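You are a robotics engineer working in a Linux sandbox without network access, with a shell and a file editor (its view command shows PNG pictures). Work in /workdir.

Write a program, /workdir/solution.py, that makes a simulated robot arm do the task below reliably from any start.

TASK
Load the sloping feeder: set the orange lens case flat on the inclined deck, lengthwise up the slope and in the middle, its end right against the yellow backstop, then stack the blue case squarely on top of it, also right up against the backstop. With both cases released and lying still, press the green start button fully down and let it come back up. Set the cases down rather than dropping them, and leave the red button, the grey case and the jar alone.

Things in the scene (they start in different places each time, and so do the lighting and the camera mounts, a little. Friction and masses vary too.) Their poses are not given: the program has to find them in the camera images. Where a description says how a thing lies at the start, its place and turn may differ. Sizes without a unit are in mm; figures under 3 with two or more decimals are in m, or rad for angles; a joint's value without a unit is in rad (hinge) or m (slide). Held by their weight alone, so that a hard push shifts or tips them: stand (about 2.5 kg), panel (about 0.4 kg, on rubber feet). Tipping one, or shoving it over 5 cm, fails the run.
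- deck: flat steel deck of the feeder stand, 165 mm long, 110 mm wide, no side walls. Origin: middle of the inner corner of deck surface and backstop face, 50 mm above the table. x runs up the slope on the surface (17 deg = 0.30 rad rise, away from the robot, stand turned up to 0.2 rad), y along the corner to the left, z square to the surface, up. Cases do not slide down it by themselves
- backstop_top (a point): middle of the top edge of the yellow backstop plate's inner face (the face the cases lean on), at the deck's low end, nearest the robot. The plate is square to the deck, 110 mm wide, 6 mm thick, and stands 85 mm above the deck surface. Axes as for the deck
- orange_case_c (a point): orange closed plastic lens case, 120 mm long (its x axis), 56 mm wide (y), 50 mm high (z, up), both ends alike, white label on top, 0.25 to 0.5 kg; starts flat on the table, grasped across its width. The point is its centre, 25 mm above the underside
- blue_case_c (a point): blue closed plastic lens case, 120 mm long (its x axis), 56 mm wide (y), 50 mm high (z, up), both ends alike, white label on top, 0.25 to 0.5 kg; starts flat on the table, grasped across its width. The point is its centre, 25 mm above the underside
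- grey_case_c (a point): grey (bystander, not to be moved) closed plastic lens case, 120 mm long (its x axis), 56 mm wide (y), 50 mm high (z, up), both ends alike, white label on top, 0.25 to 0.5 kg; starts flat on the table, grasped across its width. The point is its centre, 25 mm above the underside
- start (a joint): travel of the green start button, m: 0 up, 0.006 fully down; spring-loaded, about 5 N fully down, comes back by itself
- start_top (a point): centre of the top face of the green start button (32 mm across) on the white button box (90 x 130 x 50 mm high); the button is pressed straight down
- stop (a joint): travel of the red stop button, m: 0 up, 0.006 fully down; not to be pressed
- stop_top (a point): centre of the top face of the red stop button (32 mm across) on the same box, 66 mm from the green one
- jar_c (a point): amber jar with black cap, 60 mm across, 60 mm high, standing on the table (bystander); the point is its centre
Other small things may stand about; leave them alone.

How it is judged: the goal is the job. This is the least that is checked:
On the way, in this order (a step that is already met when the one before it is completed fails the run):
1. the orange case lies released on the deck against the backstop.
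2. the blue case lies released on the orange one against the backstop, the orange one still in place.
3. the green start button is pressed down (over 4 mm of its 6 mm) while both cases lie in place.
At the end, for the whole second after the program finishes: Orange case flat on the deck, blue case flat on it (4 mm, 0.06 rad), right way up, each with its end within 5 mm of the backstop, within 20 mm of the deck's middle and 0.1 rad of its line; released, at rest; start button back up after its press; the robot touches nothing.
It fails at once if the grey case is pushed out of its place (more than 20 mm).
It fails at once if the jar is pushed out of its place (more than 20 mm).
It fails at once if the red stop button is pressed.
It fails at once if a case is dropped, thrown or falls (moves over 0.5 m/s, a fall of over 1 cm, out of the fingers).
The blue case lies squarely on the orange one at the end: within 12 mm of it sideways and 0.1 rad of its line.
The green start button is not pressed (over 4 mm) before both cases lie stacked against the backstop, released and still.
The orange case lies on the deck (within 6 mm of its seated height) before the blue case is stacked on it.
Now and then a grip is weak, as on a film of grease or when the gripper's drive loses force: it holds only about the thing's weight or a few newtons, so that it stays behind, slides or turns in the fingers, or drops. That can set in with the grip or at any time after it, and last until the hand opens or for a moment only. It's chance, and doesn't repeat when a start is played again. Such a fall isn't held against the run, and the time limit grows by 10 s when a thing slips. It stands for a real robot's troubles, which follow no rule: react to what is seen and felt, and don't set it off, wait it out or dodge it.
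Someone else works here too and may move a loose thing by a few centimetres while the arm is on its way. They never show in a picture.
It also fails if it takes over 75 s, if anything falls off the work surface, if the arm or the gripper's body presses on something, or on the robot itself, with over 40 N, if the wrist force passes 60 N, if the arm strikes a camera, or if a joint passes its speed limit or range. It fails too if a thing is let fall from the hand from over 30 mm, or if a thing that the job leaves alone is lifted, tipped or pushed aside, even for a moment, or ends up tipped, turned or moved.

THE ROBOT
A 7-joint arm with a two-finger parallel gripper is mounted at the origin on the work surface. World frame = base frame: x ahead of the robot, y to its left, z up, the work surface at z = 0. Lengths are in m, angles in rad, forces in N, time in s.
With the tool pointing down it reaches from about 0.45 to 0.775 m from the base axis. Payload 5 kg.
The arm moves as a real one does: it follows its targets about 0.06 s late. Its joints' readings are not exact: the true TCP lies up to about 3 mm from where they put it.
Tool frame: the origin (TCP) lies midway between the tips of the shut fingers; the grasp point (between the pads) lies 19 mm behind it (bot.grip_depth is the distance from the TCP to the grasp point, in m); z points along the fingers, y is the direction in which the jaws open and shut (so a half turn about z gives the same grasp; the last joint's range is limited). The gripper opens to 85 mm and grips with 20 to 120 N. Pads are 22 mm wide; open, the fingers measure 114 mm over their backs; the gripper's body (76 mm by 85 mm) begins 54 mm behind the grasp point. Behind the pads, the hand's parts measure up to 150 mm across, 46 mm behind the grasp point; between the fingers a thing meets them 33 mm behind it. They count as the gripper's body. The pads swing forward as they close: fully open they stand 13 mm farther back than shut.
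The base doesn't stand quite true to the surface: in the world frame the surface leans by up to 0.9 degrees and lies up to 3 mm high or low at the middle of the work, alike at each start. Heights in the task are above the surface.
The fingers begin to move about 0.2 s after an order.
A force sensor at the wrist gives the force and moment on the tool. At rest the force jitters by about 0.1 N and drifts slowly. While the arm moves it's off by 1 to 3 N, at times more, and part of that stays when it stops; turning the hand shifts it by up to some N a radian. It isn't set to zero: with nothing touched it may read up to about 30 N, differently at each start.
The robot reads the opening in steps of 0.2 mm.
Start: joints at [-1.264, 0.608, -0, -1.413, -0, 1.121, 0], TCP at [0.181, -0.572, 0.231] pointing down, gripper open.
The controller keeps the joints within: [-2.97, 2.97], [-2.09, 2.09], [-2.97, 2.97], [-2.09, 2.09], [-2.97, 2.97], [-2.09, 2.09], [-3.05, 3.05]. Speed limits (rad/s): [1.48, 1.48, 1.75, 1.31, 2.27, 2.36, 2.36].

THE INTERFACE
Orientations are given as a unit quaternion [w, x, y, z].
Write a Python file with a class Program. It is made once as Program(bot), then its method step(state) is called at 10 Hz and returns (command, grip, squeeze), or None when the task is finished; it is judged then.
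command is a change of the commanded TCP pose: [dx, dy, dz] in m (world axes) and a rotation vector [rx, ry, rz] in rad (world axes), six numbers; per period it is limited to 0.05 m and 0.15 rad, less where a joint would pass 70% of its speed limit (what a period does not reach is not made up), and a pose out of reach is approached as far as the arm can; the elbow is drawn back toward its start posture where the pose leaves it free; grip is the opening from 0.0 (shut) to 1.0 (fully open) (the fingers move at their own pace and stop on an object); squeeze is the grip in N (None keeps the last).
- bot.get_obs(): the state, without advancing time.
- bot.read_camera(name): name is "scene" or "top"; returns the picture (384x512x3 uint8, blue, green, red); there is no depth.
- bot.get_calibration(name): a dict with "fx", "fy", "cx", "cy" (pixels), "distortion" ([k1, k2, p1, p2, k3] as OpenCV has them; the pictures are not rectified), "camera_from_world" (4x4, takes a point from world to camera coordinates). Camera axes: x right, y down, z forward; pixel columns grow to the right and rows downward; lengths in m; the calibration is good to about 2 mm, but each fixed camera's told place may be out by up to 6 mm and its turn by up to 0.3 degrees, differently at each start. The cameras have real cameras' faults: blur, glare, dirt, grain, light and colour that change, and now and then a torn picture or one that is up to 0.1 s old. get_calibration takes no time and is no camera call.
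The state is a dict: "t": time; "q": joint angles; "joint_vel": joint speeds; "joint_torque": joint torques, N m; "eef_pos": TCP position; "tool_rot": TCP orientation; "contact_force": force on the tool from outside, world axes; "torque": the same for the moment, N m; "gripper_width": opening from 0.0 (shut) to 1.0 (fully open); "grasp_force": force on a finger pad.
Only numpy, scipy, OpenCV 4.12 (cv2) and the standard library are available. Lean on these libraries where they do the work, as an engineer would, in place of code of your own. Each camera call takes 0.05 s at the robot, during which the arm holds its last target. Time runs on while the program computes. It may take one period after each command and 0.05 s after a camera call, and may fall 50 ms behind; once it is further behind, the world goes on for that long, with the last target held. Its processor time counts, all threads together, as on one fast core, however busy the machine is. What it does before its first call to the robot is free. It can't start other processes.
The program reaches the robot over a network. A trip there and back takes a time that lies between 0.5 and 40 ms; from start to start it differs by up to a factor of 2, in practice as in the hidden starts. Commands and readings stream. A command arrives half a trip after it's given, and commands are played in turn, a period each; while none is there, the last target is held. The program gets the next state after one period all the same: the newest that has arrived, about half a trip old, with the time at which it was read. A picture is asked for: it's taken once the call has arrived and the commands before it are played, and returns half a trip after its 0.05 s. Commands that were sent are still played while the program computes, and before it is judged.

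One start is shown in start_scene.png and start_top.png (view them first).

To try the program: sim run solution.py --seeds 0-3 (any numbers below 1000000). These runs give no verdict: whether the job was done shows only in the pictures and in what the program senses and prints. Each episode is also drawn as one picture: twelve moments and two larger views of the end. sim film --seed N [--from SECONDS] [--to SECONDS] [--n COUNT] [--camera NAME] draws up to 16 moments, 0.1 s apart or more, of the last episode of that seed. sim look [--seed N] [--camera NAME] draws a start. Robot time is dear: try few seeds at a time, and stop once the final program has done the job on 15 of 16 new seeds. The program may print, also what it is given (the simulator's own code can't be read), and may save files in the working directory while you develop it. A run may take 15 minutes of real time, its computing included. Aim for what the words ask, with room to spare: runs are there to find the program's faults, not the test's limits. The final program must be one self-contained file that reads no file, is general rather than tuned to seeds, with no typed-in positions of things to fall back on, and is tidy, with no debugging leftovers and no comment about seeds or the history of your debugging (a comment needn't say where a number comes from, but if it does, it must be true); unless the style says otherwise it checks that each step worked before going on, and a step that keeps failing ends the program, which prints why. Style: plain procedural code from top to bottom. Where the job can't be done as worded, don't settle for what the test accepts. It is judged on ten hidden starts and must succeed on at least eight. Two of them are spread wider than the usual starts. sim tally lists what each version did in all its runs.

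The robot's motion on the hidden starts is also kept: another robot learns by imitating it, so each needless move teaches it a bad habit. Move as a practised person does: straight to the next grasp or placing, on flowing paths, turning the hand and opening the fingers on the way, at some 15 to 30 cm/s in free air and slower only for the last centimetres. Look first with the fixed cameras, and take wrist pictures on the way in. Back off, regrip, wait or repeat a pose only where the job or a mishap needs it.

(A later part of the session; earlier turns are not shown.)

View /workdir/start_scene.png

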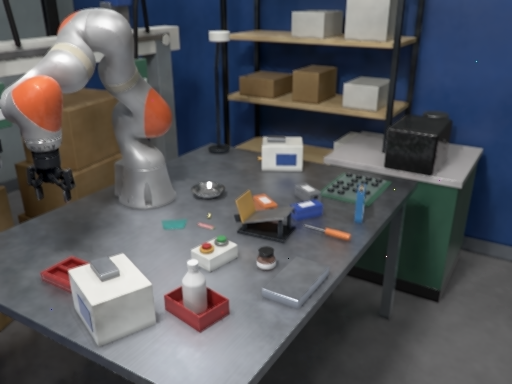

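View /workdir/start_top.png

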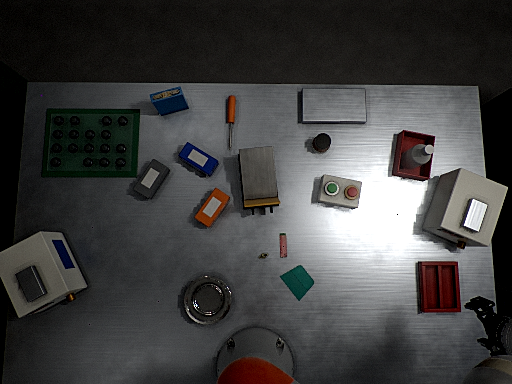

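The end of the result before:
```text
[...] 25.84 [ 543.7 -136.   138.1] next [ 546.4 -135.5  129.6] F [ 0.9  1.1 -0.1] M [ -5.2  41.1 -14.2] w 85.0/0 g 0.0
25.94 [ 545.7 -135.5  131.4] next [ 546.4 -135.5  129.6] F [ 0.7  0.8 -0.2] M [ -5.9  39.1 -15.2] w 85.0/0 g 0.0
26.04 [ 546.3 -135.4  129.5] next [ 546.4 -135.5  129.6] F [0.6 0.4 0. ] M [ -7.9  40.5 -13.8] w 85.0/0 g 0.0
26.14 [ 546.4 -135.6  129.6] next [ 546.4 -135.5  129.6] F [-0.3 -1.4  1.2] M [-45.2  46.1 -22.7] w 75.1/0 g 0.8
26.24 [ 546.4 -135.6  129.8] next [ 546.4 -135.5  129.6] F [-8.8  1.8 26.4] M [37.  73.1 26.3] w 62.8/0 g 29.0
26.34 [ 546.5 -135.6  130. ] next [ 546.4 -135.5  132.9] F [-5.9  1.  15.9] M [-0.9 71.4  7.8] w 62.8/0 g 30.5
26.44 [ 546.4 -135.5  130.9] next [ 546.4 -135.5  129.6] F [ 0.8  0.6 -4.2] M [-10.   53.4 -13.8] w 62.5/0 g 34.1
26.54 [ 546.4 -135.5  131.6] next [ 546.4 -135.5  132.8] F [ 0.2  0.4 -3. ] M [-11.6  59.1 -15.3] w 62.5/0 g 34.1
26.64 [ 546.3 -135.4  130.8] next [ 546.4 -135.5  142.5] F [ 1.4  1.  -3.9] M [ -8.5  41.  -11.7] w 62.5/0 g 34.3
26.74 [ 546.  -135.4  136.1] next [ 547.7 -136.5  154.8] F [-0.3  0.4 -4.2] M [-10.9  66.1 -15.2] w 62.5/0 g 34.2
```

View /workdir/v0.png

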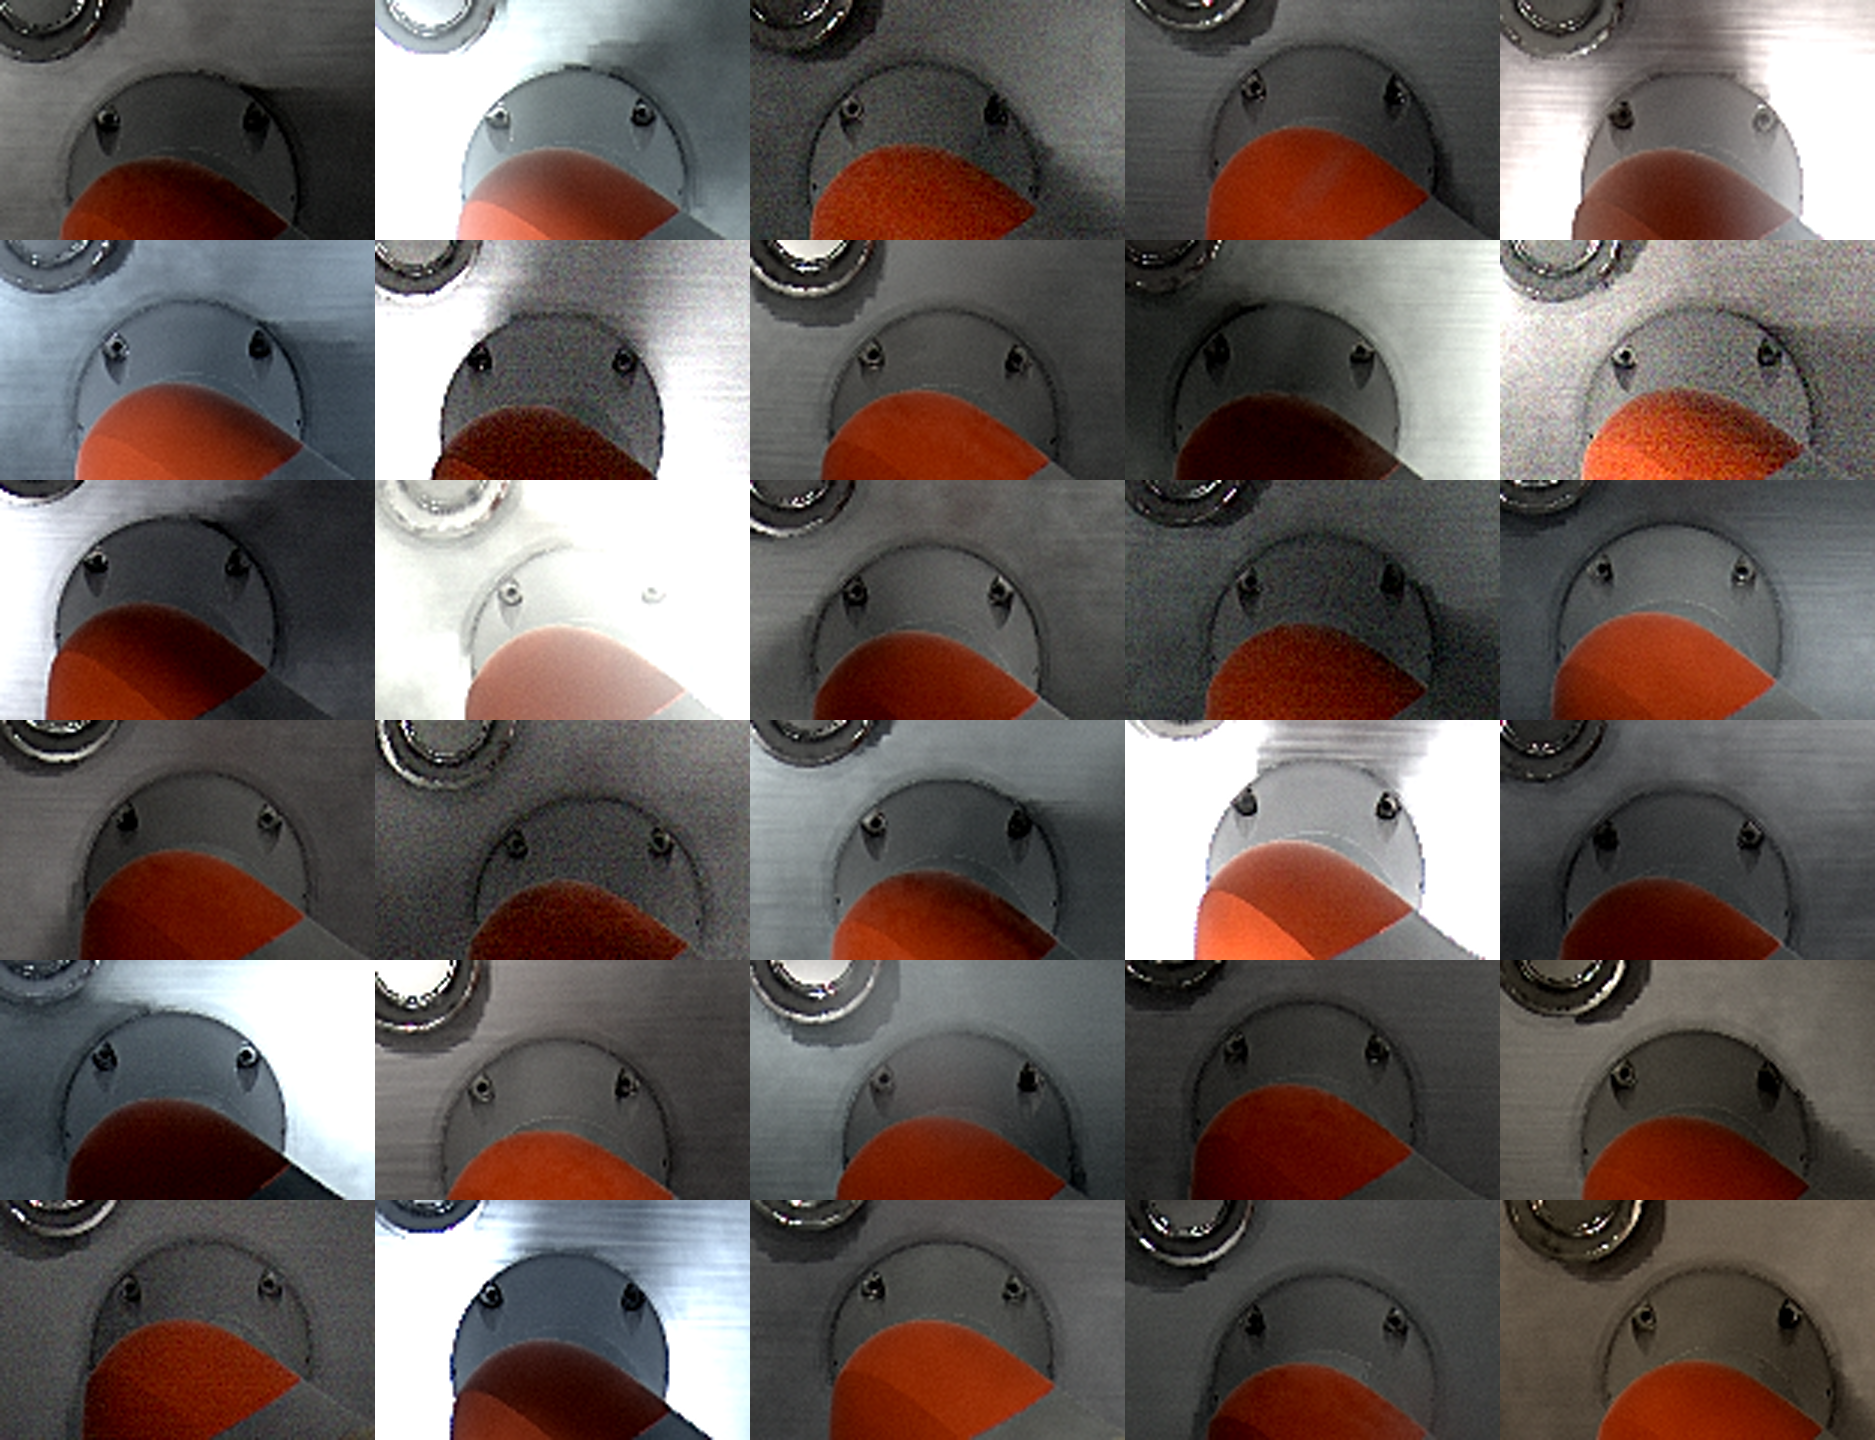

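```bash
cd /workdir; cat > t5.py <<'E'
exec(open('off.py').read().split('W={}')[0])
from scipy.ndimage import map_coordinates
def base(top,R,rng=.016,st=.001):
    a=np.linspace(-1.5,1.5,60); out=np.column_stack([np.cos(a),np.sin(a),0*a])
    sh=np.mgrid[-rng:rng:st,-rng:rng:st].reshape(2,-1).T
    c=project(top,np.array([[0.08,0,0],[.09,0,0],[.08,.01,0]])); J=(c[1:]-c[0])/.01
    def ring(r): 
        px=project(top,r*out)[None]+(sh@J)[:,None]
        return map_coordinates(top.grey,[px[...,1],px[...,0]],order=1)
    s=np.tanh((ring(R+.0025)-ring(R-.0025))/.15).mean(1)
    return sh[s.argmax()]*1e3,s.max()
for f in (0,1):
    dd=pickle.load(open('data/cap%02d.pkl'%f,'rb'))
    b=B(0);b.read_camera=lambda n:np.median(dd[n],0);b.get_calibration=lambda n:dd['cal_'+n]
    top=look(Program(b).robot,'top')
    for R in np.arange(.116,.132,.002): print(f,'%.3f'%R,*base(top,R))
res=[]
for i in range(40):
    top=look(Program(B(i)).robot,'top')
    r=[(base(top,R,.045,.0015),R) for R in np.arange(.118,.130,.001)]
    k=max(r,key=lambda x:x[0][1]);print('%.3f %.2f'%(k[1],k[0][1]),end='; ')
E
python3 t5.py
```

```text
0 0.116 [14. -7.] 0.71110606
0 0.118 [10. -5.] 0.7136383
0 0.120 [11. -1.] 0.6744801
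0 0.122 [9. 1.] 0.8021625
0 0.124 [5. 1.] 0.8909482
0 0.126 [2. 1.] 0.9377448
0 0.128 [0. 1.] 0.9349929
0 0.130 [-3.  1.] 0.89914006
1 0.116 [4. 0.] 0.69379985
1 0.118 [5. 4.] 0.7259
1 0.120 [2. 5.] 0.82537735
1 0.122 [-1.  5.] 0.8868916
1 0.124 [-3.  6.] 0.8942063
1 0.126 [-6.  6.] 0.85743445
1 0.128 [-8.  5.] 0.7959204
1 0.130 [-9.  1.] 0.77223045
0.127 0.90; 0.122 0.89; 0.125 0.89; 0.123 0.90; 0.119 0.80; 0.126 0.83; 0.118 0.93; 0.123 0.88; 0.123 0.97; 0.125 0.83; 0.120 0.97; 0.118 0.29; 0.125 0.86; 0.123 0.88; 0.122 0.79; 0.121 0.88; 0.124 0.89; 0.124 0.93; 0.118 0.79; 0.125 0.90; 0.122 0.93; 0.125 0.86; 0.124 0.82; 0.123 0.91; 0.123 0.97; 0.119 0.86; 0.118 0.97; 0.121 0.87; 0.123 0.85; 0.125 0.87; 0.127 0.77; 0.119 0.88; 0.124 0.93; 0.125 0.97; 0.121 0.86; 0.119 0.93; 0.125 0.85; 0.128 0.89; 0.123 0.88; 0.122 0.86;
```

```bash
cd /workdir; cat > ed.py <<'E'
import re
s=open('solution.py').read()
def rep(a,b):
    global s
    assert s.count(a)==1,(s.count(a),a)
    s=s.replace(a,b)
def func(name,new):
    global s
    m=re.search(r'^def %s\(.*?(?=\n\n\n)'%name,s,re.S|re.M); assert m,name
    s=s[:m.start()]+new.strip('\n')+s[m.end():]
def save(): open('solution.py','w').write(s)
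E
cat > e1.py <<'E'
exec(open('ed.py').read())
rep("SQUEEZE = 35.0\n","CARRY_SQUEEZE, LIGHT_SQUEEZE = 30.0, 20.0\n")
rep("FULL_OPENING = 0.085\n","BASE_RADIUS = 0.1235\nFULL_OPENING = 0.085\n")
rep("CREEP_SPEED = 0.006\nTOUCH_FORCE, BUMP_FORCE = 3.0, 18.0","CREEP_SPEED = 0.006\nTOUCH_FORCE, SEAT_FORCE, BUMP_FORCE = 3.0, 11.0, 18.0")
rep("robot.opening / FULL_OPENING, SQUEEZE","robot.opening / FULL_OPENING, robot.squeeze")
rep("from scipy.optimize","from scipy.ndimage import map_coordinates\nfrom scipy.optimize")
rep('''# A shape is a convex solid of one colour and, if it has one, the patch on it that lacks the colour.
CASE_SHAPE = (corners(-CASE / 2, CASE / 2), corners([*-LABEL / 2, CASE[2] / 2], [*LABEL / 2, CASE[2] / 2]))
PLATE_SHAPE = (corners(*PLATE_BOX), None)
BUTTON_SHAPE = (np.array([[0.016 * np.cos(a), 0.016 * np.sin(a), z]
                          for a in np.arange(12) * np.pi / 6 for z in (-0.007, 0.0)]), None)
''','''# A shape is a convex solid of one colour; a case's also lists its top face and its white label.
CASE_SHAPE = [corners(-CASE / 2, CASE / 2),
              corners([*-CASE[:2] / 2, CASE[2] / 2], CASE / 2)[::2],
              corners([*-LABEL / 2, CASE[2] / 2], [*LABEL / 2, CASE[2] / 2])[::2]]
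PLATE_SHAPE = [corners(*PLATE_BOX)]
BUTTON_SHAPE = [np.array([[0.016 * np.cos(a), 0.016 * np.sin(a), z]
                          for a in np.arange(12) * np.pi / 6 for z in (-0.007, 0.0)])]
''')
rep('''    if name == "scene":
        view.T[:2, 3] += robot.scene_shift
    view.eye = np.linalg.inv(view.T)[:3, 3]
''','''    move_camera(view, robot.camera_shift[name])
''')
rep("    robot.state = robot.bot.get_obs()\n","    robot.state = robot.bot.get_obs()\n    robot.rest_force = robot.state[\"contact_force\"]  # pictures are only taken with the hand in free air\n")
rep("def tool_pose(state):",'''def move_camera(view, shift):
    """Correct a view in which things appear displaced by shift (world axes)."""
    view.T = view.T @ pose(shift)
    view.eye = np.linalg.inv(view.T)[:3, 3]


def tool_pose(state):''')
func("render",'''
def render(view, shape, T, u, v):
    """How much of each pixel (u, v) the shape's colour covers: in all, and on the top face alone."""
    def cover(solid):
        hull = cv2.convexHull(project(view, transform(T, solid)).astype(np.float32))[:, 0].astype(float)
        edge = np.roll(hull, -1, 0) - hull
        edge /= np.linalg.norm(edge, axis=1, keepdims=True) + 1e-9
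        depth = edge[:, :1] * (v - hull[:, 1:]) - edge[:, 1:] * (u - hull[:, :1])
        return 0.5 + 0.5 * np.tanh(depth.min(0) / 1.1)

    solid, face, label = [cover(part) for part in shape] + [0 * u] * (3 - len(shape))
    return solid - label, face - label


def expected_pixels(view, shape, T, u, v, seen):
    """The rendered shape, its top face washed out by glare as far as the picture shows it to be."""
    whole, face = render(view, shape, T, u, v)
    strength, extra, _ = np.linalg.lstsq(np.column_stack([whole, face, np.ones(len(u))]), seen, rcond=None)[0]
    return normalised(whole + np.clip(extra / max(strength, 1e-6), -0.8, 0.5) * face)
''')
rep("normalised(render(view, shape, T, u, v)) - seen","expected_pixels(view, shape, T, u, v, seen) - seen")
rep("int(0.02 * seen.size if shape[1] is not None else 20)","20")
rep("template = render(view","template, _ = render(view")
rep("def find_grey_case(top):",'''def find_base(top):
    """Where the rim of the robot's foot appears: the error of the top camera's told pose on the table."""
    angles = np.linspace(-1.5, 1.5, 60)
    outward = np.column_stack([np.cos(angles), np.sin(angles), 0 * angles])
    shifts = np.mgrid[-16:17, -16:17, 0:1].reshape(3, -1).T * 0.001
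    in_picture = project(top, shifts + [0.08, 0, 0]) - project(top, [[0.08, 0, 0]])
    rings = np.array([map_coordinates(top.grey, (project(top, radius * outward) + in_picture[:, None]).T[::-1], order=1)
                      for radius in BASE_RADIUS + np.linspace(-0.005, 0.005, 7)])
    edge = np.tanh((rings[3:] - rings[:-3]) / 0.15).mean(1).max(0)
    return shifts[edge > edge.max() - 0.02].mean(0) if edge.max() > 0.55 else np.zeros(3)


def find_grey_case(top):''')
func("survey",'''
def survey(robot):
    """Bring both cameras into line with the robot and find everything."""
    robot.camera_shift = {"top": np.zeros(3), "scene": np.zeros(3)}
    top, scene = look(robot, "top", 3), look(robot, "scene")
    robot.camera_shift["top"] = find_base(top)
    move_camera(top, robot.camera_shift["top"])
    world = {"deck": find_deck(top), "grey": find_grey_case(top)}
    p, match, _ = track(scene, "yellow", PLATE_SHAPE, lambda p: shifted(world["deck"], p @ scene.T[:2, :3]), [])
    if match < 0.6:
        raise Mishap("the two cameras do not agree on the feeder")
    robot.camera_shift["scene"] = p @ scene.T[:2, :3]
    move_camera(scene, robot.camera_shift["scene"])
    for colour in STACK:
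        place = slid(spot_case(top, colour))
        p, match, _ = fit([top], colour, CASE_SHAPE, place, (0, 0, 0))
        if match < 0.65:
            raise Mishap(f"the {colour} case is not to be seen")
        world[colour] = place(p)
    world["button"] = find_button(top, scene)
    robot.reference = scene
    return world
''')
func("find_case_again",'''
def find_case_again(top, scene, world, colour):
    """A case's pose after a mishap: on the table, on the deck or on another case."""
    rough = spot_case(top, colour)
    ray = rough[:3, 3] + CASE[2] / 2 * UP - top.eye
    supports = [(None, on_table(*rough[:2, 3], 0.0), (1.0, 1.0)),
                ("deck", world["deck"] @ pose((0.082, 0, 0)), (0.09, 0.06))]
    supports += [(name, world[name] @ pose(CASE[2] / 2 * UP), CASE[:2] / 2 + 0.01)
                 for name in (*STACK, "grey") if name != colour]
    found = [(0.0, None)]
    for name, support, extent in supports:
        eye, direction = transform(np.linalg.inv(support), [top.eye])[0], ray @ support[:3, :3]
        x, y, _ = eye + direction * (CASE[2] - eye[2]) / direction[2]
        T = support @ pose((x, y, CASE[2] / 2), heading(rough) - heading(support))
        if abs(x) < extent[0] and abs(y) < extent[1] and clearance(T, [[0, 0, 0]], obstacles(world, (colour,))) > 0.01:
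            boxes = obstacles(world, (colour, "deck", name) if name else (colour,))
            p, match, _ = fit([top, scene], colour, CASE_SHAPE, slid(T), (0, 0, 0), boxes)
            if match > 0.72:
                found.append((match, slid(T)(fit([top], colour, CASE_SHAPE, slid(T), p, boxes)[0])))
    if len(found) == 1:
        raise Mishap(f"the {colour} case is not to be seen lying flat, right way up")
    return max(found, key=lambda item: item[0])[1]
''')
rep('''    rest, passed = robot.state["contact_force"], [robot.target] * 2''','''    passed = [robot.target] * 2''')
rep('''["contact_force"] - rest) > BUMP''','''["contact_force"] - robot.rest_force) > BUMP''')
func("creep",'''
def creep(robot, direction, distance, speed, threshold):
    """Move slowly until something is touched, then ease off. Returns the force felt, or None."""
    for _ in range(int(np.ceil(distance / (speed * PERIOD)))):
        yield command(robot, shifted(robot.target, speed * PERIOD * direction))
        check_grip(robot)
        force = robot.state["contact_force"] - robot.rest_force
        if -force @ direction > threshold or np.linalg.norm(force) > threshold + 4.0:
            ahead = (robot.target[:3, 3] - robot.state["eef_pos"]) @ direction
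            yield command(robot, shifted(robot.target, -(ahead + 0.0002) * direction))
            return force
    return None
''')
rep('''# ---------------------------------------------------------------- the steps''','''def step_aside(robot, world, T):
    """Swing the open hand out of the top camera's view of pose T and take both pictures."""
    bearing = np.arctan2(T[1, 3], T[0, 3]) - 0.5
    aside = pose((0.55 * np.cos(bearing), 0.55 * np.sin(bearing), 0.22), heading(robot.target), roll=np.pi)
    yield from follow(robot, route(robot.target, aside, hand_points(FULL_OPENING), obstacles(world), 0.09, 0.0))
    top, robot.reference = look(robot, "top", 3), look(robot, "scene")
    return top, robot.reference


# ---------------------------------------------------------------- the steps''')
func("confirm_case",'''
def confirm_case(robot, world, colour):
    """Look whether a case still lies where it did: "there", "hidden" or "moved"."""
    place, boxes = slid(world[colour]), obstacles(world, (colour,))
    for _ in range(2):
        p, match, in_sight = track(look(robot, "scene"), colour, CASE_SHAPE, place, boxes, np.linspace(-0.5, 0.5, 5))
        if np.hypot(*p[:2]) > 0.008:
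            before = fit([robot.reference], colour, CASE_SHAPE, place, (0, 0, 0), boxes)[0]
            p = min(p, p - before, key=lambda q: np.hypot(*q[:2]))
        if np.hypot(*p[:2]) < 0.010 and (match > 0.6 or in_sight < 0.25):
            return "there" if in_sight > 0.4 else "hidden"
    return "moved"
''')
func("pick",'''
def pick(robot, world, level):
    """Grasp the case of this level across its width."""
    colour = STACK[level]
    robot.squeeze = CARRY_SQUEEZE
    while True:
        grasp, opening, held, room = choose_grasp(robot, world, colour, level)
        if room < 0:
            raise Failure(f"there is no room for the fingers beside the {colour} case")
        normal = world[colour][:3, 2]
        yield from travel(robot, world, shifted(grasp, 0.060 * normal), opening, 0.03)
        sight = confirm_case(robot, world, colour)
        if sight != "moved":
            break
        count_mishap(robot, f"the {colour} case has been moved")
        top, scene = yield from step_aside(robot, world, world[colour])
        world[colour] = find_case_again(top, scene, world, colour)
    yield from catch_up(robot)

    # Where a finger might land on something, the tips feel their way past the level of the case's top.
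    if sight == "hidden" or room < 0.006:
        tip = min(high[2] for _, high in hand_boxes(opening)[1::3])
        level_with_top = CASE[2] - GRASP_HEIGHT + tip + 0.011 * abs(held[0, 2])
        yield from follow(robot, line(robot.target, shifted(grasp, (level_with_top + 0.004) * normal)), 0.1, 0.04)
        if (yield from creep(robot, -normal, 0.008, 0.008, 4.0)) is not None:
            raise Mishap(f"a finger met something beside the {colour} case")
    yield from follow(robot, line(robot.target, grasp), 0.15, 0.04, opening=0.0, periods_ahead=2)

    for _ in range(10):
        yield from hold_still(robot, 1)
        if robot.state["grasp_force"] > 0.7 * CARRY_SQUEEZE and abs(opening_now(robot) - CASE[1]) < 0.001:
            robot.held = held
            return
    raise Mishap(f"the fingers did not close squarely on the {colour} case")
''')
rep("abs(opening_now(robot) - CASE[1]) < 0.001","-0.003 < opening_now(robot) - CASE[1] < 0.0008")
rep("if robot.state[\"grasp_force\"] > 0.7 * CARRY_SQUEEZE and -0.003","if robot.state[\"grasp_force\"] > 1.0 and -0.003")
rep('''        as_planned = match > 0.7 and p[1] > -0.006 and abs(p[2]) < 0.07
        if as_planned:
            p[1:] = 0
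            break
    if match > 0.7:
''','''        as_planned = match > 0.7 and abs(p[0]) < 0.009 and p[1] > -0.006 and abs(p[2]) < 0.09
        if as_planned:
            break
    if match > 0.7 and not as_planned:
''')
rep('''    rest = robot.state["contact_force"]
    yield from follow(robot, line(robot.target, over_seat''','''    robot.squeeze = LIGHT_SQUEEZE  # lets the case pivot flat under the seating force
    yield from follow(robot, line(robot.target, over_seat''')
rep("0.024, rest, 0.009)","0.024, 0.009, TOUCH_FORCE)")
rep("0.025, rest, threshold=4.0)","0.025, CREEP_SPEED, SEAT_FORCE)")
rep("np.abs(p[:2]).max() < 0.009 and abs(p[2]) < 0.09","np.abs(p[:2]).max() < 0.012 and abs(p[2]) < 0.15")
func("step_aside_and_look",'''
def take_stock(robot, world):
    """Let go, stand back and find the cases again. Returns how many lie in place."""
    if robot.opening < CASE[1]:
        robot.opening = FULL_OPENING
        yield from hold_still(robot, 3)
    top, scene = yield from step_aside(robot, world, world["deck"])
    lower, upper = STACK
    world[upper] = find_case_again(top, scene, world, upper)
    if np.linalg.norm((np.linalg.inv(world[lower]) @ world[upper])[:3, 3] - CASE[2] * UP) > 0.05:
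        world[lower] = find_case_again(top, scene, world, lower)
    check_deck(scene, world)
    return next((level for level in range(len(STACK)) if not lies_in_place(world, level)), len(STACK))
''')
rep("step_aside_and_look(","take_stock(")
rep('''    rest = robot.state["contact_force"]
    yield from follow(robot, line(robot.target, shifted(touch, 0.002''','''    yield from follow(robot, line(robot.target, shifted(touch, 0.002''')
rep('''["contact_force"] - rest)[2]''','''["contact_force"] - robot.rest_force)[2]''')
rep('''        self.robot = SimpleNamespace(bot=bot, state=None, target=None, opening=FULL_OPENING, held=None,
                                     scene_shift=np.zeros(2), mishaps=0)''','''        self.robot = SimpleNamespace(
            bot=bot, state=None, mishaps=0,
            target=None, opening=FULL_OPENING, squeeze=CARRY_SQUEEZE,  # what was last commanded
            held=None,  # the held case's pose in the tool frame
            rest_force=None,  # the wrist force with nothing touched
            camera_shift={"top": np.zeros(3), "scene": np.zeros(3)},
            reference=None)  # the scene picture taken when the top camera last saw the cases''')
save()
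E
python3 e1.py
sed -i 's/np.array(robot.scene_shift)/dict(robot.camera_shift)/; s/_D\[.world.\]=dict(w);/_D["world"]=dict(w); print({k:(v*1e3).round(1) for k,v in robot.camera_shift.items()}); _D["pics"][:]=[(*p[:4],dict(robot.camera_shift)) for p in _D["pics"]];/' mkdev.sh; sed -i 's/scene_shift=sh/camera_shift=sh/' show.py; sed -i 's/r.scene_shift/r.camera_shift["top"]/' off.py
OMP_NUM_THREADS=1 python3 off.py > off.txt; grep MIS off.txt; head -3 off.txt; sh mkdev.sh; sim run dev.py --seeds 1-4
```

```text
0 0.38 [0.003 0.001 0.   ] [0.575 0.316] [ 0.55  -0.379] | op 85 room 15 lean 0.12 al -2 h 231 154 T 3.4 1.9 q4 1.41-1.84 q6 0.47 q7 0.8 cpu 16 19 | op 85 room 15 lean 0.00 al 0 h 132 182 T 2.6 2.8 q4 1.83-1.97 q6 0.37 q7 1.9 cpu 15 27
1 0.33 [ 0.009 -0.016  0.   ] [0.656 0.136] [ 0.478 -0.318] | op 85 room 15 lean 0.00 al 0 h 231 153 T 3.3 2.6 q4 1.41-1.94 q6 0.40 q7 1.3 cpu 17 19 | op 85 room 15 lean 0.00 al 0 h 138 171 T 3.2 3.1 q4 1.52-1.87 q6 0.40 q7 0.8 cpu 16 4
2 0.34 [0.012 0.014 0.   ] [0.428 0.103] [ 0.539 -0.348] | op 85 room 15 lean 0.12 al -2 h 231 125 T 3.8 2.0 q4 0.98-1.77 q6 0.51 q7 0.3 cpu 16 12 | op 85 room 15 lean 0.00 al 0 h 132 183 T 2.4 2.6 q4 1.76-1.90 q6 0.41 q7 0.5 cpu 16 28
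seed 1: ran (25.12 s, 0.39 s of it while the program computed)
  peaks (forces smoothed over 0.04 s; joint_speed as a share of its limit): {'wrist_N': 25.5, 'joint_speed': 0.53}
  printed:
    0.2 find_deck yellow [ 512. -157.  184.] m 0.93 vis 1.00
    0.2 survey yellow [1. 2.] m 0.97 vis 1.00
    0.2 survey orange [ -2.  -2. 120.] m 0.99 vis 1.00
    0.2 survey blue [-0.  1. 57.] m 0.98 vis 1.00
    0.2 find_button green [1. 0.] m 0.98 vis 1.00
    {'top': array([-2.5,  5.5,  0. ]), 'scene': array([ 0.9, -0.3, -1.6])}
    4.0 confirm_case orange [ 4.  2. 43.] m 0.95 vis 0.88
    7.6 measure_grip orange [ -2.   8. -11.] m 0.97 vis 0.61
    7.6 check_deck yellow [-0.  4.] m 0.96 vis 0.59
    9.3 creep [-0.9 -0.2 -0.3] went 8.9 [5.3 1.1 2.3]
    9.6 creep [ 0.3  0.1 -1. ] went 0.4 [-9.2  1.4 26.6]
    9.9 check_stack orange [-2.  8. 37.] m 0.95 vis 0.71
    13.1 confirm_case blue [  6.   4. 103.] m 0.95 vis 0.98
    17.3 measure_grip blue [-2. 11. 30.] m 0.96 vis 0.58
    17.3 check_deck yellow [0. 3.] m 0.94 vis 0.32
    18.2 creep [-0.9 -0.2 -0.3] went 2.1 [3.  1.3 3. ]
    19.2 creep [ 0.3  0.1 -1. ] went 4.8 [-8.5 -0.2 15.1]
    19.5 check_stack orange [-0.  6.  4.] m 0.97 vis 0.65
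    19.5 check_stack blue [ 3.  9. 18.] m 0.93 vis 0.70
    21.3 press_start green [-51.  58.] m 0.00 vis 0.00
    both cases are loaded and the start button has been pressed
    saved 6
seed 2: ran (32.14 s, 0.77 s of it while the program computed)
  peaks (forces smoothed over 0.04 s; joint_speed as a share of its limit): {'wrist_N': 16.32, 'joint_speed': 0.61}; upsets: ['orange_case was moved 19 mm at 3.6 s']
  printed:
    0.3 find_deck yellow [ 511. -142. -165.] m 0.90 vis 1.00
    0.3 survey yellow [ 5. -5.] m 0.97 vis 1.00
    0.3 survey orange [-2. -1. 71.] m 0.98 vis 1.00
    0.3 survey blue [ -1.   0. -57.] m 0.96 vis 1.00
    0.3 find_button green [ 0. -1.] m 0.99 vis 1.00
    {'top': array([5.7, 1.7, 0. ]), 'scene': array([3. , 4.1, 4. ])}
    4.5 confirm_case orange [ -4.  -1. -79.] m 0.93 vis 0.93
    7.5 measure_grip orange [10.  5.  6.] m 0.98 vis 0.66
    7.5 measure_grip orange [9. 2. 4.] m 0.97 vis 0.66
    7.5 check_deck yellow [1. 0.] m 0.93 vis 0.51
    the orange case has shifted in the fingers
    10.2 creep [-0.9  0.2 -0.3] went 16.8 [ 5.6 -0.1  2.8]
    11.6 creep [ 0.3 -0.  -1. ] went 7.3 [-4.3  1.5 11.4]
    the orange case may not lie against the backstop; trying again
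    14.0 find_case_again blue [ -2.   0. -61.] m 0.93 vis 1.00
    14.0 find_case_again blue [ -1.   0. -64.] m 0.96 vis 1.00
    14.0 find_case_again orange [ 3.  2. 78.] m 0.95 vis 1.00
    14.0 find_case_again orange [ 2.  1. 80.] m 0.96 vis 1.00
    14.0 check_deck yellow [-4.  3.] m 0.97 vis 0.53
    17.2 confirm_case blue [ -12.    7. -253.] m 0.95 vis 0.83
    17.2 confirm_case blue [ -9.   3. -73.] m 0.95 vis 0.90
    20.8 measure_grip blue [ -7.   9. 114.] m 0.96 vis 0.54
    20.9 measure_grip blue [ -7.   8. 123.] m 0.95 vis 0.64
    20.9 check_deck yellow [-5.  3.] m 0.84 vis 0.37
    the blue case has shifted in the fingers
    21.6 creep [-0.9  0.2 -0.3] went 0.0 [-0.6  0.2 11.7]
    23.8 creep [-0.9  0.2 -0.3] went 17.1 [6.  0.1 1.6]
    24.5 creep [ 0.3 -0.  -1. ] went 2.8 [ 0.1  0.2 12. ]
    the blue case may not lie against the backstop; trying again
    26.9 find_case_again blue [ 2. -0. 73.] m 0.88 vis 1.00
    26.9 find_case_again blue [ 1.  0. 90.] m 0.95 vis 1.00
    26.9 check_deck yellow [-3.  3.] m 0.97 vis 0.23
    28.4 press_start green [-5.  2.] m 0.99 vis 1.00
    both cases are loaded and the start button has been pressed
    saved 8
seed 3: ran (29.17 s, 0.64 s of it while the program computed)
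  peaks (forces smoothed over 0.04 s; joint_speed as a share of its limit): {'wrist_N': 31.43, 'joint_speed': 0.6}; upsets: ['orange_case was moved 25 mm at 3.8 s']
  printed:
    0.2 find_deck yellow [ 452. -108.   29.] m 0.98 vis 1.00
    0.2 survey yellow [-3.  4.] m 0.95 vis 1.00
    0.2 survey orange [-0. -0. 86.] m 0.92 vis 1.00
    0.2 survey blue [ -1.  -1. 116.] m 0.96 vis 1.00
    0.2 find_button green [-1.  1.] m 0.99 vis 1.00
    {'top': array([-2.8, -3.6,  0. ]), 'scene': array([-1.8, -3.2, -3.6])}
    5.1 confirm_case orange [  21.   -8. -125.] m 0.82 vis 0.91
    5.1 confirm_case orange [  2.   4. -70.] m 0.90 vis 1.00
    5.2 confirm_case orange [  22.   -9. -123.] m 0.82 vis 0.91
    5.2 confirm_case orange [  2.   4. -70.] m 0.90 vis 1.00
    the orange case has been moved; trying again
    7.5 find_case_again orange [ 2.  1. 76.] m 0.87 vis 1.00
    7.5 find_case_again orange [ 1. -0. 97.] m 0.91 vis 1.00
    9.6 confirm_case orange [   1.    5. -145.] m 0.83 vis 0.96
    13.2 measure_grip orange [-3.  2. -6.] m 0.97 vis 0.64
    13.2 check_deck yellow [-0.  4.] m 0.86 vis 0.53
    14.6 creep [-1.  -0.  -0.3] went 6.6 [2.8 0.4 2.6]
    15.4 creep [ 0.3  0.  -1. ] went 3.4 [-14.    2.8  36. ]
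    15.7 check_stack orange [ -1.  -1. -22.] m 0.96 vis 0.69
    18.1 confirm_case blue [  8.   1. -47.] m 0.94 vis 0.98
    18.1 confirm_case blue [  8.   2. -37.] m 0.94 vis 1.00
    21.2 measure_grip blue [ 1.  8. 43.] m 0.96 vis 0.52
    21.2 check_deck yellow [-8. 10.] m 0.98 vis 0.34
    22.5 creep [-1.  -0.  -0.3] went 5.3 [5.  0.1 4.2]
    23.3 creep [ 0.3  0.  -1. ] went 3.5 [-7.5  0.8 21.4]
    23.7 check_stack orange [-1. -2. -9.] m 0.98 vis 0.66
    23.7 check_stack blue [  4.  10. -22.] m 0.94 vis 0.68
    25.4 press_start green [-4.  4.] m 0.98 vis 1.00
    both cases are loaded and the start button has been pressed
    saved 7
seed 4: ran (53.39 s, 1.01 s of it while the program computed)
  peaks (forces smoothed over 0.04 s; joint_speed as a share of its limit): {'wrist_N': 11.36, 'joint_speed': 0.51}
  printed:
    0.2 find_deck yellow [ 520. -210. -168.] m 0.87 vis 1.00
    0.2 survey yellow [ 6. -7.] m 0.97 vis 1.00
    0.2 survey orange [  0.  -2. -91.] m 0.98 vis 1.00
    0.2 survey blue [ -0.  -1. -34.] m 0.97 vis 1.00
    0.2 find_button green [-1. -1.] m 0.99 vis 1.00
    {'top': array([-0.3,  4. ,  0. ]), 'scene': array([3.3, 5.4, 6.2])}
    4.0 confirm_case orange [  4.   6. -46.] m 0.87 vis 0.99
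    7.3 measure_grip orange [-22.   3. -42.] m 0.96 vis 0.37
    7.3 measure_grip orange [-24.  -1. -15.] m 0.95 vis 0.46
    7.3 check_deck yellow [ 4. -0.] m 0.78 vis 0.30
    the orange case has shifted in the fingers
    10.4 creep [-0.9  0.2 -0.3] went 24.3 None
    12.6 creep [ 0.3 -0.  -1. ] went 12.0 [-7.6  1.8 12.4]
    the orange case may not lie against the backstop; trying again
    15.2 find_case_again blue [ -1.   1. -37.] m 0.83 vis 1.00
    15.2 find_case_again blue [ -0.  -1. -34.] m 0.97 vis 1.00
    15.2 find_case_again orange [ 4.  1. 95.] m 0.92 vis 1.00
    15.2 find_case_again orange [ 3.  0. 90.] m 0.92 vis 1.00
    15.2 check_deck yellow [-4.  4.] m 0.97 vis 0.50
    19.4 confirm_case blue [ -1.  15. 136.] m 0.78 vis 1.00
    19.4 confirm_case blue [ 3. 14. 67.] m 0.89 vis 1.00
    23.6 measure_grip blue [-21.   8.  54.] m 0.96 vis 0.35
    23.7 measure_grip blue [-22.   5.  50.] m 0.96 vis 0.40
    23.7 check_deck yellow [-4.  2.] m 0.75 vis 0.28
    the blue case has shifted in the fingers
    26.7 creep [-0.9  0.2 -0.3] went 20.8 [ 5.1 -0.1  1.5]
    27.7 creep [ 0.3 -0.  -1. ] went 4.7 [-0.5  0.7 13.4]
    the blue case may not lie against the backstop; trying again
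    30.1 find_case_again blue [ 0.  1. 75.] m 0.87 vis 1.00
    30.1 find_case_again blue [-0.  1. 88.] m 0.91 vis 1.00
    30.1 check_deck yellow [-2.  3.] m 0.95 vis 0.18
    31.9 confirm_case blue [ 24. -15. -47.] m 0.95 vis 1.00
    31.9 confirm_case blue [ 22. -13. -45.] m 0.93 vis 1.00
    33.6 measure_grip blue [-13.   6.  64.] m 0.96 vis 0.40
    33.7 measure_grip blue [-13.   4.  52.] m 0.95 vis 0.40
    33.7 check_deck yellow [-4.  2.] m 0.77 vis 0.28
    the blue case has shifted in the fingers
    36.6 creep [-0.9  0.2 -0.3] went 20.6 [ 7.3 -0.3  2. ]
    37.4 creep [ 0.3 -0.  -1. ] went 3.6 [-1.3  0.9 11.9]
    the blue case may not lie against the backstop; trying again
    39.8 find_case_again blue [ 1.  1. 79.] m 0.88 vis 1.00
    39.8 find_case_again blue [-0.  1. 90.] m 0.91 vis 1.00
    39.8 check_deck yellow [-2.  4.] m 0.94 vis 0.14
    41.6 confirm_case blue [ 23. -14. -48.] m 0.94 vis 1.00
    41.6 confirm_case blue [ 22. -14. -46.] m 0.94 vis 1.00
    43.3 measure_grip blue [-12.   7.  66.] m 0.96 vis 0.40
    43.3 measure_grip blue [-13.   4.  49.] m 0.96 vis 0.47
    43.3 check_deck yellow [-4.  1.] m 0.78 vis 0.28
    the blue case has shifted in the fingers
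    45.9 creep [-0.9  0.2 -0.3] went 18.4 [ 2.9 -0.4  1.5]
    46.4 creep [ 0.3 -0.  -1. ] went 1.8 [-1.5  0.9 11.9]
    the blue case may not lie against the backstop; trying again
    48.9 find_case_again blue [ 1.  1. 73.] m 0.88 vis 1.00
    48.9 find_case_again blue [-0.  1. 86.] m 0.91 vis 1.00
    48.9 check_deck yellow [-2.  3.] m 0.95 vis 0.18
    50.7 confirm_case blue [ 23. -14. -52.] m 0.94 vis 1.00
    50.7 confirm_case blue [ 21. -13. -49.] m 0.93 vis 1.00
    stopped: too many mishaps, the last: the case slipped out of the fingers
    saved 9
seed 1 drawn, picture: /workdir/pics/film_9_1.png
seed 2 drawn, picture: /workdir/pics/film_9_2.png
seed 3 drawn, picture: /workdir/pics/film_9_3.png
seed 4 drawn, picture: /workdir/pics/film_9_4.png
4 run
```

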